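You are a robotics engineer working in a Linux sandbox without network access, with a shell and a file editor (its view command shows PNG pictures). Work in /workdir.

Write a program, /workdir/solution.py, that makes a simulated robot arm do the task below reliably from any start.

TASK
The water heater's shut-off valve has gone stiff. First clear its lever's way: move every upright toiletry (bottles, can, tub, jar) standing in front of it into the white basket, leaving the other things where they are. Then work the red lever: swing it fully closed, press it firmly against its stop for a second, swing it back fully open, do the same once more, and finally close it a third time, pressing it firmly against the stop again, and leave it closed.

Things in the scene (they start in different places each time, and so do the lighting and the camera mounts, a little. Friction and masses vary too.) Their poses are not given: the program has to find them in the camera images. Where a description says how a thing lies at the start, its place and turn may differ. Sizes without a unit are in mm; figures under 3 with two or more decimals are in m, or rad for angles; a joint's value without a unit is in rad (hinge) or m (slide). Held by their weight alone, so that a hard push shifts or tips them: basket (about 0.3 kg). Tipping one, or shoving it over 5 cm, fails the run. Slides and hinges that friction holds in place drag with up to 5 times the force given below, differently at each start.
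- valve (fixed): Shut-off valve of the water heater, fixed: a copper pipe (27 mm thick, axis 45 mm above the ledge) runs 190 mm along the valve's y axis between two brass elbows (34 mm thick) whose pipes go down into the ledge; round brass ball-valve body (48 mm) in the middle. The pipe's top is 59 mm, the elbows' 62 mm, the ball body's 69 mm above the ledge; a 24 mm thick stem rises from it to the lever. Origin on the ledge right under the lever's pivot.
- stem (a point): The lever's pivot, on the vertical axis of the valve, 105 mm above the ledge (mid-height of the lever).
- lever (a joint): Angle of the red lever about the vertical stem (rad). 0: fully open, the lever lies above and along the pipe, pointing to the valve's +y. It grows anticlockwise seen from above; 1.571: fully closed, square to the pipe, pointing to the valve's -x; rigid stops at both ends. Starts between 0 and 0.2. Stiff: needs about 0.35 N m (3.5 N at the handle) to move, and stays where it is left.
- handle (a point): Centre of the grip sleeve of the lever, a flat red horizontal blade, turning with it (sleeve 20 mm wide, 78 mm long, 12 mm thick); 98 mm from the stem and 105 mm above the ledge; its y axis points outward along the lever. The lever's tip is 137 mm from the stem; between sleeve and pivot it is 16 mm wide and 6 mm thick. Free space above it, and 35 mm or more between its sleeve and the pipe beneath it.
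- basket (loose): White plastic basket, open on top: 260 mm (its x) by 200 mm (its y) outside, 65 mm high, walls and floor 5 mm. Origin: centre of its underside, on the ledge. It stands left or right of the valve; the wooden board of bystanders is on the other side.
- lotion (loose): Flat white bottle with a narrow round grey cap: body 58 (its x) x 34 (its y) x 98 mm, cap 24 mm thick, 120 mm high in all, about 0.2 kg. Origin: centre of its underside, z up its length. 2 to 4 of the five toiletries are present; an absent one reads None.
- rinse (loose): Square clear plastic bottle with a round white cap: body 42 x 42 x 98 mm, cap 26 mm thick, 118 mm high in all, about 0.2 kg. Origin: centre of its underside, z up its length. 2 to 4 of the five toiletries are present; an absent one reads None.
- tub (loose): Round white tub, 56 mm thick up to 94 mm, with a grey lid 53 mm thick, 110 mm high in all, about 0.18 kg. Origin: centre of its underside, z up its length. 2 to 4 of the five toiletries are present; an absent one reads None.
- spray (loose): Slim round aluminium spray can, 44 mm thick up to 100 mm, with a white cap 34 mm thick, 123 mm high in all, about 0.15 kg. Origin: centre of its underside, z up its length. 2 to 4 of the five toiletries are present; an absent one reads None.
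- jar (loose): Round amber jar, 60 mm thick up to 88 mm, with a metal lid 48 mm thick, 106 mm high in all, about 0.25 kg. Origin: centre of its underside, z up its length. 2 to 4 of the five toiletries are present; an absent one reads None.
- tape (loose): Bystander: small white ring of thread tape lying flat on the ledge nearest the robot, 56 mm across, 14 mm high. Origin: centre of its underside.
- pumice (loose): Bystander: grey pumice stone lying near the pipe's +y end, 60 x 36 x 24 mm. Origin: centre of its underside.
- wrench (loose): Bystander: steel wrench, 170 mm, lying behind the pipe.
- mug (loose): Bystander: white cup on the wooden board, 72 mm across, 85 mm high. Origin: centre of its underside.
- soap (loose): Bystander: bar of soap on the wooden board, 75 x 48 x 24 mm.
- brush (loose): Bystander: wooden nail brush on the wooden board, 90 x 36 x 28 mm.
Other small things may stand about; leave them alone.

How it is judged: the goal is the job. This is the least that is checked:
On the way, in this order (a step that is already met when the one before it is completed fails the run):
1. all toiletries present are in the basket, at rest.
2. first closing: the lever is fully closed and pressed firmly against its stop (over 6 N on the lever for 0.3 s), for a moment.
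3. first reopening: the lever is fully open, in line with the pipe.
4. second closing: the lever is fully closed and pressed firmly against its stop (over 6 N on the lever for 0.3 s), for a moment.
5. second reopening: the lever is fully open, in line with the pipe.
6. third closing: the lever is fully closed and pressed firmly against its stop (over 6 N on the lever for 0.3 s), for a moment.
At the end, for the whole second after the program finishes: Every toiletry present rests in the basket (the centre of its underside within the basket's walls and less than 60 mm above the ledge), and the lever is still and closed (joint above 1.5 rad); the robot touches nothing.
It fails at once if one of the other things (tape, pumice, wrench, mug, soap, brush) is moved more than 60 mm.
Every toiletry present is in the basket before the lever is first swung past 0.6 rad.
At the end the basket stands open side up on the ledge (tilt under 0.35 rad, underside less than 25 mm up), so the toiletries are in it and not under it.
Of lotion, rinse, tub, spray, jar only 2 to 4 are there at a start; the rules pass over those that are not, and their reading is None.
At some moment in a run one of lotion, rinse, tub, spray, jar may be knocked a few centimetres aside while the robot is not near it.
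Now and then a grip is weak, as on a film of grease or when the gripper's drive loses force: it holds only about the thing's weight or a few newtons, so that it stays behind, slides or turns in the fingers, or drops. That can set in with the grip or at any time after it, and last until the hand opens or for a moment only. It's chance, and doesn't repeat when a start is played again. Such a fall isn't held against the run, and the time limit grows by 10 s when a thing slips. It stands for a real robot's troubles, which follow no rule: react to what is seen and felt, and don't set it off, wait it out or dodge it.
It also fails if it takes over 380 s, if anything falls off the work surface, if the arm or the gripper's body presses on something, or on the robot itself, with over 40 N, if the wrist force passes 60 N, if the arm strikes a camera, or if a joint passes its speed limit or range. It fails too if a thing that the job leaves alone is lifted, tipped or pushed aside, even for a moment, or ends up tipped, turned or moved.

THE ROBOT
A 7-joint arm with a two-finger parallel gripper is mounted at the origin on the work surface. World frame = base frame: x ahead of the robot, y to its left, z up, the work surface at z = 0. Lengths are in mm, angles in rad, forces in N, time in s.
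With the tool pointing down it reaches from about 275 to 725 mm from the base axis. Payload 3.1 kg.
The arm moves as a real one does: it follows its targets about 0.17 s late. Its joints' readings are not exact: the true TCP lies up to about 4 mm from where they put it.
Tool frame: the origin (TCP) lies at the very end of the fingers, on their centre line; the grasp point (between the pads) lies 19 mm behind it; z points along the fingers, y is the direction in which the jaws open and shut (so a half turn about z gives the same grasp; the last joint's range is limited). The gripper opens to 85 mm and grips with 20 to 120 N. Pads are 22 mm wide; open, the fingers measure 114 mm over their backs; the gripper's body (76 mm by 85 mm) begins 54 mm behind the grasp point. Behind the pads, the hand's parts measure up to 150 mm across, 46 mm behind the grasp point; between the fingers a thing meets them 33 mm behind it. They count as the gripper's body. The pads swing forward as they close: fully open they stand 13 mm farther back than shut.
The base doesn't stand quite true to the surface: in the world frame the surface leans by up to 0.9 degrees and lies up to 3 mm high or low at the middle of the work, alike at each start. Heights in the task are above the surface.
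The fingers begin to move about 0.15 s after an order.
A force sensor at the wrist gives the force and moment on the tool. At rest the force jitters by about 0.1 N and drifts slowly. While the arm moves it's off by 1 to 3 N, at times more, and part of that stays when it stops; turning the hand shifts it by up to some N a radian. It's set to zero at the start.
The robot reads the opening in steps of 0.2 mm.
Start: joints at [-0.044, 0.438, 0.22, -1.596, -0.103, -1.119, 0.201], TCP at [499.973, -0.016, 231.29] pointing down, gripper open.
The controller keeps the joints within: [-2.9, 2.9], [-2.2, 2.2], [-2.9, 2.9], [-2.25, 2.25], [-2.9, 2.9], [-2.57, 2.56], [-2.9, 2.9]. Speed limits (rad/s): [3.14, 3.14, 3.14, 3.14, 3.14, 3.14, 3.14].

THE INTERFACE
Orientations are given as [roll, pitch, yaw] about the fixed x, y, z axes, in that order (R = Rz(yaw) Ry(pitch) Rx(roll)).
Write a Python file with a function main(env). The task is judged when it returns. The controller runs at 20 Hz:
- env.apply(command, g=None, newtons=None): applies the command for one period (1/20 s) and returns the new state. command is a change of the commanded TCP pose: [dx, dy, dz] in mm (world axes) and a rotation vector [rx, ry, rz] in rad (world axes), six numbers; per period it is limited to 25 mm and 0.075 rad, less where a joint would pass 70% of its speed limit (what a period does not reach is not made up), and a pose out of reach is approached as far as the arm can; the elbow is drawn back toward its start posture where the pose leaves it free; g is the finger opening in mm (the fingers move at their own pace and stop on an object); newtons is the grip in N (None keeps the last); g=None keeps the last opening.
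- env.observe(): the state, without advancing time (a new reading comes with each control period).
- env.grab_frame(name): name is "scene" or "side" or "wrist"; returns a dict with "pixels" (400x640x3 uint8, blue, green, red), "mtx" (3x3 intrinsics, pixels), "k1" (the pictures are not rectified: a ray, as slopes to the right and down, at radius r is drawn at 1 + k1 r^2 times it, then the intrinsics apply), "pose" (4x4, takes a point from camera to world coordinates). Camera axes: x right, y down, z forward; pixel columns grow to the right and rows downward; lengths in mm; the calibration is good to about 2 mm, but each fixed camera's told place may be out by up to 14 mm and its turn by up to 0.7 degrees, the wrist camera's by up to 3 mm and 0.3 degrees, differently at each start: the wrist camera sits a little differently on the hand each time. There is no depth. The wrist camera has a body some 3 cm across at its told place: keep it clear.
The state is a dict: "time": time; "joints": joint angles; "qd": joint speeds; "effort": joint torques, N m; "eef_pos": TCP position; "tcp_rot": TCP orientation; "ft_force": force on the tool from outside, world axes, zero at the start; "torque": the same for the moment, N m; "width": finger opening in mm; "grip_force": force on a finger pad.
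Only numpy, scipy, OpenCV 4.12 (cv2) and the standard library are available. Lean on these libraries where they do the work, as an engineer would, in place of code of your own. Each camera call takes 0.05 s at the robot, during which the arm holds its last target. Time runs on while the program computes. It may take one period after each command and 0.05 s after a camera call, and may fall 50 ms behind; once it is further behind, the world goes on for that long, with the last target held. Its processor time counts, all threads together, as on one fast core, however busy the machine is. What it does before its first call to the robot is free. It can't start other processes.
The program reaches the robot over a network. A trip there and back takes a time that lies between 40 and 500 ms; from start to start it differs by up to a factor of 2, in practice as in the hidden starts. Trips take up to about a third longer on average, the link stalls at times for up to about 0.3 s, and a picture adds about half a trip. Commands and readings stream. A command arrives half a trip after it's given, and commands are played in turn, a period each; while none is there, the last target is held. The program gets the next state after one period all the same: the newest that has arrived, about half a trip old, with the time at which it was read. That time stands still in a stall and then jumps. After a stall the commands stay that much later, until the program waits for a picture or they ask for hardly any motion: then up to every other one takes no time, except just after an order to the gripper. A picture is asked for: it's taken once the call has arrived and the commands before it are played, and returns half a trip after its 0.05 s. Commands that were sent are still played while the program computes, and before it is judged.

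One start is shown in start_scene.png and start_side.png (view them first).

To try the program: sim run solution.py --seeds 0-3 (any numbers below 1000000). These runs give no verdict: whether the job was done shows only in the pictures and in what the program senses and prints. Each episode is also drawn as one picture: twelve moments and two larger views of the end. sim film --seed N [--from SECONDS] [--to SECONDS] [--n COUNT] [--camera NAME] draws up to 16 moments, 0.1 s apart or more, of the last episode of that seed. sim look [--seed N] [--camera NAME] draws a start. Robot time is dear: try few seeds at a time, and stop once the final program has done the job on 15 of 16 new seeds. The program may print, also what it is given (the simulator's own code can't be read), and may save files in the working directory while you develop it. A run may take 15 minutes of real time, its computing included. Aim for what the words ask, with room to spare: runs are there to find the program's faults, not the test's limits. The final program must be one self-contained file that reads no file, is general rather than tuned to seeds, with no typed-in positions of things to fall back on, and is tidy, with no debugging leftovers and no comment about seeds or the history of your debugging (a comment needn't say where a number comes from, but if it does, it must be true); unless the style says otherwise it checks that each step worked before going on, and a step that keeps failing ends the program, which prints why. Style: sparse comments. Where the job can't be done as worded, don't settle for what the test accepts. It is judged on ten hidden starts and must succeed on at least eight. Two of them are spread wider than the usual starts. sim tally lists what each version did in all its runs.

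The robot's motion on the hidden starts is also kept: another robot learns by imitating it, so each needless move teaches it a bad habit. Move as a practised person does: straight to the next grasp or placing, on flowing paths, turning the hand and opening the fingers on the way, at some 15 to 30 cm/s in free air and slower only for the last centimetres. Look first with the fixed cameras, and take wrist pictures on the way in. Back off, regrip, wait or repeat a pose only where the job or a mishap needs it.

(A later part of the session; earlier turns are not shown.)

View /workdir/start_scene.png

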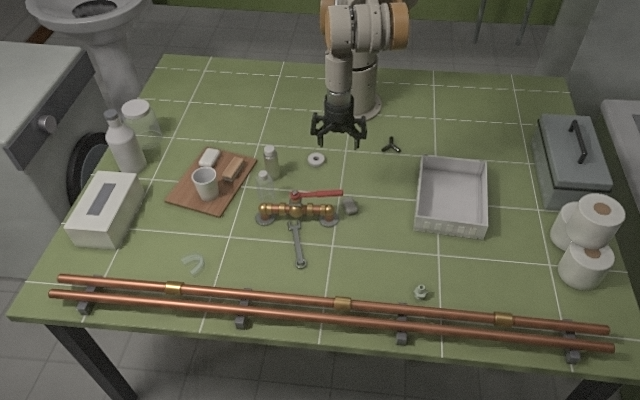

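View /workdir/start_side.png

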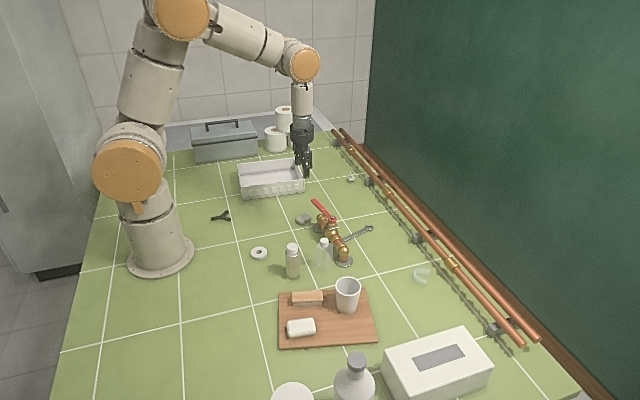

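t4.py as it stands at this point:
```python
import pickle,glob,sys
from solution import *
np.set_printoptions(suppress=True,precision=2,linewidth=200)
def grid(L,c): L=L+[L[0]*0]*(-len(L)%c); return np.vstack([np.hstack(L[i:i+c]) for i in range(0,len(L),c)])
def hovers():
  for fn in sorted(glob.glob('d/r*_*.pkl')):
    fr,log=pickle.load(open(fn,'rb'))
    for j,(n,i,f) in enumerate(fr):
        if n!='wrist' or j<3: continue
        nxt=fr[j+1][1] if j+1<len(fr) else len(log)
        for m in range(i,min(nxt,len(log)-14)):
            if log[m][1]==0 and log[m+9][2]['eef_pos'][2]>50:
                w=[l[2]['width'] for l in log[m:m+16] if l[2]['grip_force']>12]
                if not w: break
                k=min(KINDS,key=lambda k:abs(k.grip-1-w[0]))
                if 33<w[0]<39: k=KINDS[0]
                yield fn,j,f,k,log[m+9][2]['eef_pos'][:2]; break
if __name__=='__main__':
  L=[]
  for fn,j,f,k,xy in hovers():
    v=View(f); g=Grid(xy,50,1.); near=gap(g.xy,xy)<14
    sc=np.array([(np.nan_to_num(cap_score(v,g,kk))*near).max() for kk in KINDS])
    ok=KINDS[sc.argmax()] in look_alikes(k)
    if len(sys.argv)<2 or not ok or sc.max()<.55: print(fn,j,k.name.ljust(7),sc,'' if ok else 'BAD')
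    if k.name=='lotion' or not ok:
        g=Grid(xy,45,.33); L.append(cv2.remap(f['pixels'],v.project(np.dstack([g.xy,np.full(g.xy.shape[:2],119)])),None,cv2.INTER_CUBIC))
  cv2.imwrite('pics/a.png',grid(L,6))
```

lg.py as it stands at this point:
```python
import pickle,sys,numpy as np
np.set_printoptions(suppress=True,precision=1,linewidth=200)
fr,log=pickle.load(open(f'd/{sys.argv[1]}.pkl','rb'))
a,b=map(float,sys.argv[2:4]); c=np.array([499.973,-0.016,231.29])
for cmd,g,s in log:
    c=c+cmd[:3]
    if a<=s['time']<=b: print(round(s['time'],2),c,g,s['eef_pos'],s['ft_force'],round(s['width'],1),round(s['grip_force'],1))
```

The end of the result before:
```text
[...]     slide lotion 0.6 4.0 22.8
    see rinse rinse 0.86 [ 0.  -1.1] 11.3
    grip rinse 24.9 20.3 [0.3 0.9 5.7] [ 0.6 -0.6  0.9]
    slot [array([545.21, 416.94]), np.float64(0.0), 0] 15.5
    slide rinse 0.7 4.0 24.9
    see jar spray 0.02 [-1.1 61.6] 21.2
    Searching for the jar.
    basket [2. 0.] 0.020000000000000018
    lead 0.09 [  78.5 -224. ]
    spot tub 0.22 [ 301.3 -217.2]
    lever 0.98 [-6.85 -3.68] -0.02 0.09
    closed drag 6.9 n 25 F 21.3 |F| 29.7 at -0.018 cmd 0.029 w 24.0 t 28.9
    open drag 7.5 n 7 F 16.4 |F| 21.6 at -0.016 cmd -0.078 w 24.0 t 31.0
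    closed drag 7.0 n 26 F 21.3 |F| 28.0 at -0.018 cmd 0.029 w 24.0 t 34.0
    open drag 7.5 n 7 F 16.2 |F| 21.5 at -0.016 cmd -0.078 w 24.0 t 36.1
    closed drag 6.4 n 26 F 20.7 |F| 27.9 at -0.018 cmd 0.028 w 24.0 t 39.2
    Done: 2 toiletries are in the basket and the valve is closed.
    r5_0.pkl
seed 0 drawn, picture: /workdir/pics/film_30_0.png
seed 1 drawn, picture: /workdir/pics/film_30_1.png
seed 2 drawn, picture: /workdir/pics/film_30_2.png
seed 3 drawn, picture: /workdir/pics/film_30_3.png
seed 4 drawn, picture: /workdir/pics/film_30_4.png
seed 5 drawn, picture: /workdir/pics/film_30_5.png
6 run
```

View /workdir/pics/film_30_0.png

```bash
cd /workdir; sim tally | tail -8; python3 - <<'E'
import pickle,cv2,numpy as np
from t4 import grid
L=[]
for r in ('r0_2','r4_1','r1_1'):
    fr,log=pickle.load(open(f'd/{r}.pkl','rb'))
    for n,i,f in fr[3:]:
        if n=='wrist' and log[i-1][2]['grip_force']>10: L.append(f['pixels'])
cv2.imwrite('pics/a.png',grid(L[:9],3))
E
python3 lg.py r0_2 1 11 | awk 'NR%3==0'
```

View /workdir/pics/a.png

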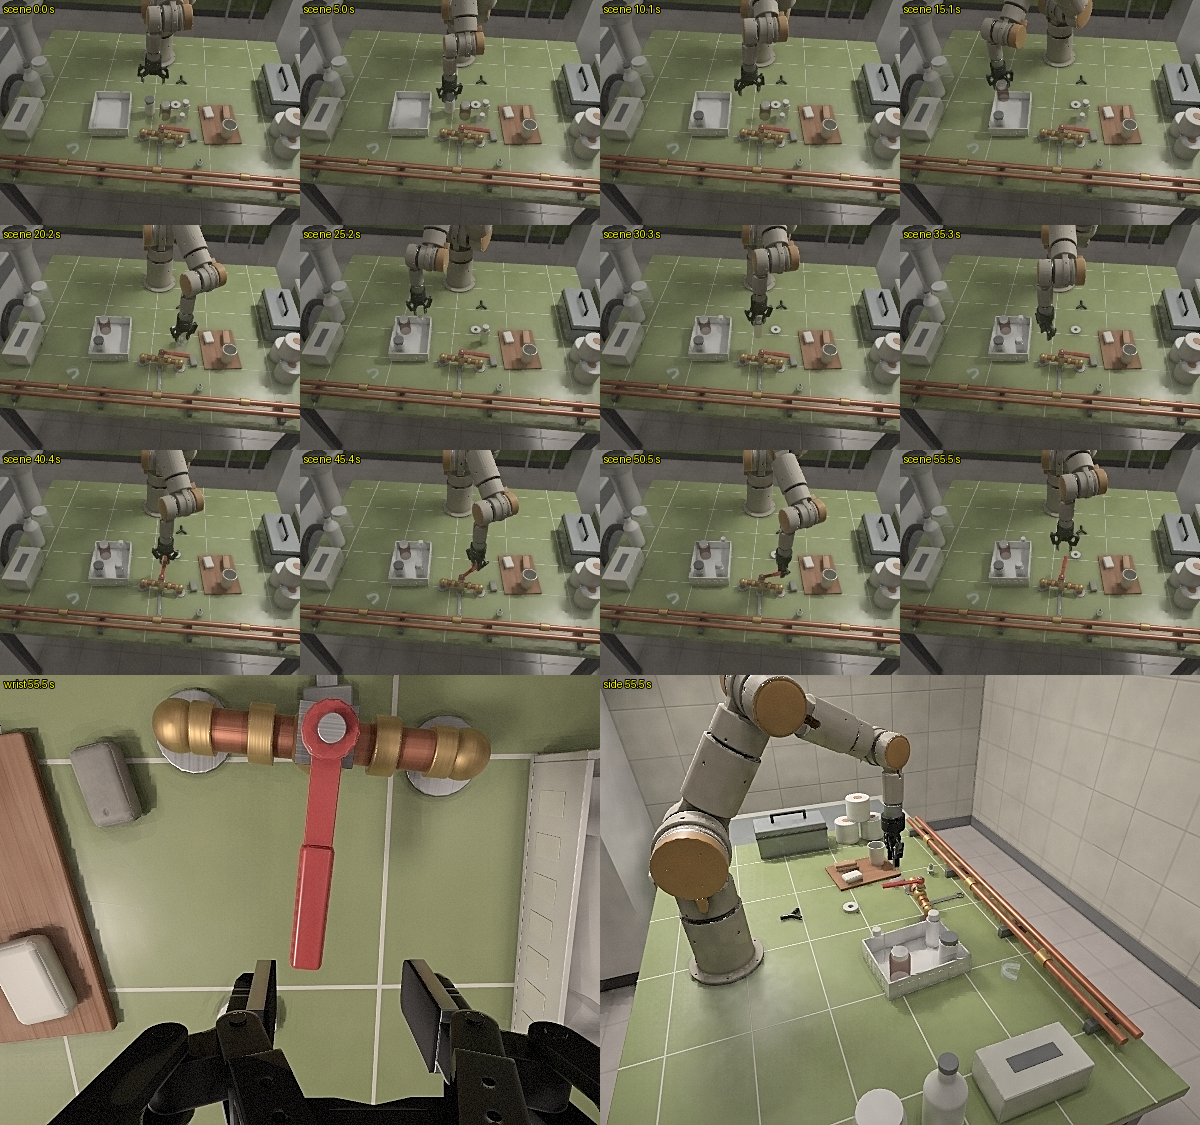

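```text
version 5, exp3.py: 1 runs, on seeds 5; peak wrist force 56 N, highest fall 0 mm, largest shift of a thing to be left alone 0 mm
version 6, dev.py: 4 runs, on seeds 0-3; peak wrist force 33 N, highest fall 1 mm, largest shift of a thing to be left alone 0 mm
version 7, dev.py: 1 runs, on seeds 0; peak wrist force 10 N, highest fall 99 mm, largest shift of a thing to be left alone 0 mm
version 8, dev.py: 1 runs, on seeds 6; peak wrist force 16 N, highest fall 110 mm, largest shift of a thing to be left alone 15 mm
version 9, dev.py: 1 runs, on seeds 9; peak wrist force 10 N, highest fall 104 mm, largest shift of a thing to be left alone 3 mm
version 10, dev.py: 2 runs, on seeds 3-4; peak wrist force 11 N, highest fall 107 mm, largest shift of a thing to be left alone 0 mm
version 11, dev.py: 6 runs, on seeds 0-5; peak wrist force 38 N, highest fall 5 mm, largest shift of a thing to be left alone 0 mm
The program as it stands hasn't run.
1.94 [497.5  -2.5 225.4] None [496.    0.5 225.8] [ 0.1 -0.2 -0.1] 85.5 0.0
2.09 [491.9  -7.9 212.6] None [496.1   0.5 225.8] [ 0.1 -0.3 -0.1] 85.5 0.0
2.23 [486.5 -13.1 200.1] None [497.3   0.8 225. ] [0.5 0.2 1. ] 82.0 0.0
2.39 [482.5 -17.1 190.7] None [492.1  -4.3 214.6] [-0.5 -1.1 -0.3] 82.0 0.0
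2.9 [482.2 -17.3 186.6] None [481.5 -16.2 189.4] [ 0.  -0.3  0.1] 82.0 0.0
3.05 [482.2 -17.3 168.8] None [481.7 -16.9 189.2] [-0.2 -0.2  0.2] 82.0 0.0
3.2 [482.2 -17.3 136. ] None [482.8 -16.8 188.7] [-0.4 -0.3  0.1] 82.0 0.0
3.35 [482.2 -17.3 101.1] None [484.7 -18.5 179.5] [-0.5 -1.5  1.1] 82.0 0.0
3.5 [482.2 -17.3  80.7] None [484.4 -19.1 152.7] [ 0.5  0.3 -0.2] 82.0 0.0
3.64 [482.2 -17.3  71.3] None [483.5 -18.9 119.6] [-1.2 -0.3 -1.8] 82.0 0.0
3.8 [482.2 -17.3  68. ] 0.0 [482.4 -18.7  90.7] [ 0.2 -0.5 -0.2] 82.0 0.0
3.95 [482.2 -17.3  68. ] None [482.7 -18.5  76.8] [-0.2  0.2 -0.4] 82.0 0.0
4.1 [482.2 -17.3  68. ] None [482.5 -17.8  70. ] [-0.2 -0.2 -0.3] 82.0 0.0
4.25 [482.2 -17.3  68. ] None [482.5 -17.8  68.8] [-0.1 -0.2  0.2] 63.6 0.0
4.4 [482.2 -17.3  68. ] None [482.6 -18.2  68.8] [0.6 0.6 8.3] 55.2 22.4
4.55 [482.2 -17.3  75.7] None [482.4 -18.2  68.8] [ 2.3  0.5 10. ] 55.2 22.7
4.7 [482.2 -17.3  98.3] None [482.  -18.3  68.8] [ 2.1  0.  10.8] 55.2 22.7
4.85 [482.6 -18.1 125. ] None [480.7 -17.8  68.9] [ 1.3 -0.3 -2.6] 55.2 21.6
5.0 [487.6 -27.2 149.1] None [478.5 -18.5  84.7] [ 0.5 -1.4 -1.8] 55.2 21.6
5.15 [498.6 -47.5 161.5] None [480.7 -16.5 110.7] [-2.  -0.4 -2.9] 55.2 21.6
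5.3 [511.3 -71.  163. ] None [483.9 -21.3 136.2] [ 0.  -0.1 -1.5] 55.2 21.6
5.45 [524.  -94.4 163. ] None [493.1 -36.3 154.3] [-0.7  0.  -0.4] 55.2 21.6
5.6 [ 536.7 -117.9  163. ] None [505.9 -56.9 163.9] [-0.2  0.5 -0.1] 55.2 21.6
5.75 [ 549.4 -141.4  163. ] None [517.7 -80.1 164.3] [-0.  -0.8 -0.9] 55.2 21.6
5.9 [ 562.1 -164.9  163. ] None [ 530.3 -103.4  164.2] [-0.1 -1.4 -0.5] 55.2 21.6
6.05 [ 574.9 -188.4  163. ] None [ 543.1 -126.7  164.1] [-0.1  0.  -1.2] 55.2 21.6
6.2 [ 587.6 -211.9  163. ] None [ 555.9 -150.   163.9] [-0.6 -0.2 -0.9] 55.2 21.6
6.35 [ 600.3 -235.3  161.4] None [ 568.7 -173.3  163.7] [-0.8 -0.4 -0.6] 55.2 21.6
6.5 [ 611.2 -255.4  150.1] None [ 581.6 -196.6  163.6] [-1.6 -0.4 -1.9] 55.2 21.6
6.64 [ 614.9 -262.4  130.7] None [ 594.  -218.6  162.9] [ 0.2 -0.4 -0.9] 55.2 21.6
6.8 [ 615.  -262.5  123. ] None [ 607.3 -242.3  156. ] [-0.1 -1.1 -0.9] 55.2 21.6
7.31 [ 615.  -262.5  115.6] None [ 614.6 -261.4  124.1] [-0.   0.  -1.3] 55.2 21.6
7.46 [ 615.  -262.5   95.6] None [ 614.8 -262.1  123.5] [-0.2  0.2 -1.3] 55.2 21.6
7.6 [ 615.  -262.5   84.2] None [ 616.9 -262.9  121.2] [-0.5  0.1 -1.1] 55.2 21.6
7.76 [ 615.  -262.5   78. ] None [ 618.1 -261.8  105.4] [-0.3  0.7 -0.5] 55.2 21.6
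7.91 [ 615.  -262.5   78. ] 71.221 [ 614.2 -263.    88.1] [-0.7  0.7 -1.2] 55.2 21.6
8.06 [ 615.  -262.5   78. ] None [ 614.6 -263.8   80.5] [-0.1  0.1 -1.9] 55.2 21.6
8.2 [ 615.  -262.5   81.5] None [ 614.6 -263.9   78.7] [-0.2  0.1 -1.4] 55.2 21.6
8.36 [ 615.  -262.5   99.7] None [ 614.8 -264.2   78.7] [-0.2 -0.5  0.3] 71.1 0.0
8.5 [ 615.  -262.5  133.4] None [ 614.6 -264.2   78.6] [-0.1 -0.1  0.2] 71.3 0.0
8.66 [ 613.3 -257.5  167.2] None [ 609.6 -262.6   84.7] [-0.9 -1.7 -2.8] 71.3 0.0
8.81 [ 607.  -238.6  185.8] None [ 614.1 -261.7  115.6] [ 0.5 -0.  -1.1] 71.3 0.0
8.96 [ 596.  -205.6  190. ] None [ 615.  -258.8  150.4] [-0.2 -1.3  0.4] 75.7 0.0
9.11 [ 583.7 -168.7  190. ] None [ 612.4 -251.1  177.7] [-0.9 -2.2  1.3] 82.0 0.0
9.26 [ 571.4 -131.8  190. ] None [ 602.3 -222.6  188.8] [ 0.4 -0.9  0.6] 82.0 0.0
9.41 [559.1 -95.  190. ] None [ 590.7 -186.7  191.1] [-0.6 -0.4  2. ] 82.0 0.0
9.56 [546.8 -58.1 190. ] None [ 578.7 -149.8  191.7] [ 0.5 -0.5 -0.2] 82.0 0.0
9.71 [534.5 -21.2 190. ] None [ 566.6 -112.9  192. ] [-0.7 -0.4 -0.5] 82.0 0.0
9.86 [522.2  15.7 190. ] None [554.4 -75.9 192.2] [-0.8 -0.8  0.1] 82.0 0.0
10.01 [511.6  47.6 190. ] None [542.2 -39.  192.3] [-1.   1.1 -1.5] 82.0 0.0
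10.16 [505.8  64.9 190. ] None [530.   -2.  192.4] [-0.9  1.2 -1.3] 82.0 0.0
10.68 [504.7  68.2 189.1] 82.0 [505.7  66.6 190.8] [-0.1 -0.3  0.4] 82.0 0.0
10.82 [504.7  68.2 176.5] None [505.3  67.  190.5] [-0.2 -0.5  0.1] 82.0 0.0
10.97 [504.7  68.2 148.5] None [505.3  67.5 190.2] [-0.1 -0.4  0.2] 82.0 0.0
```

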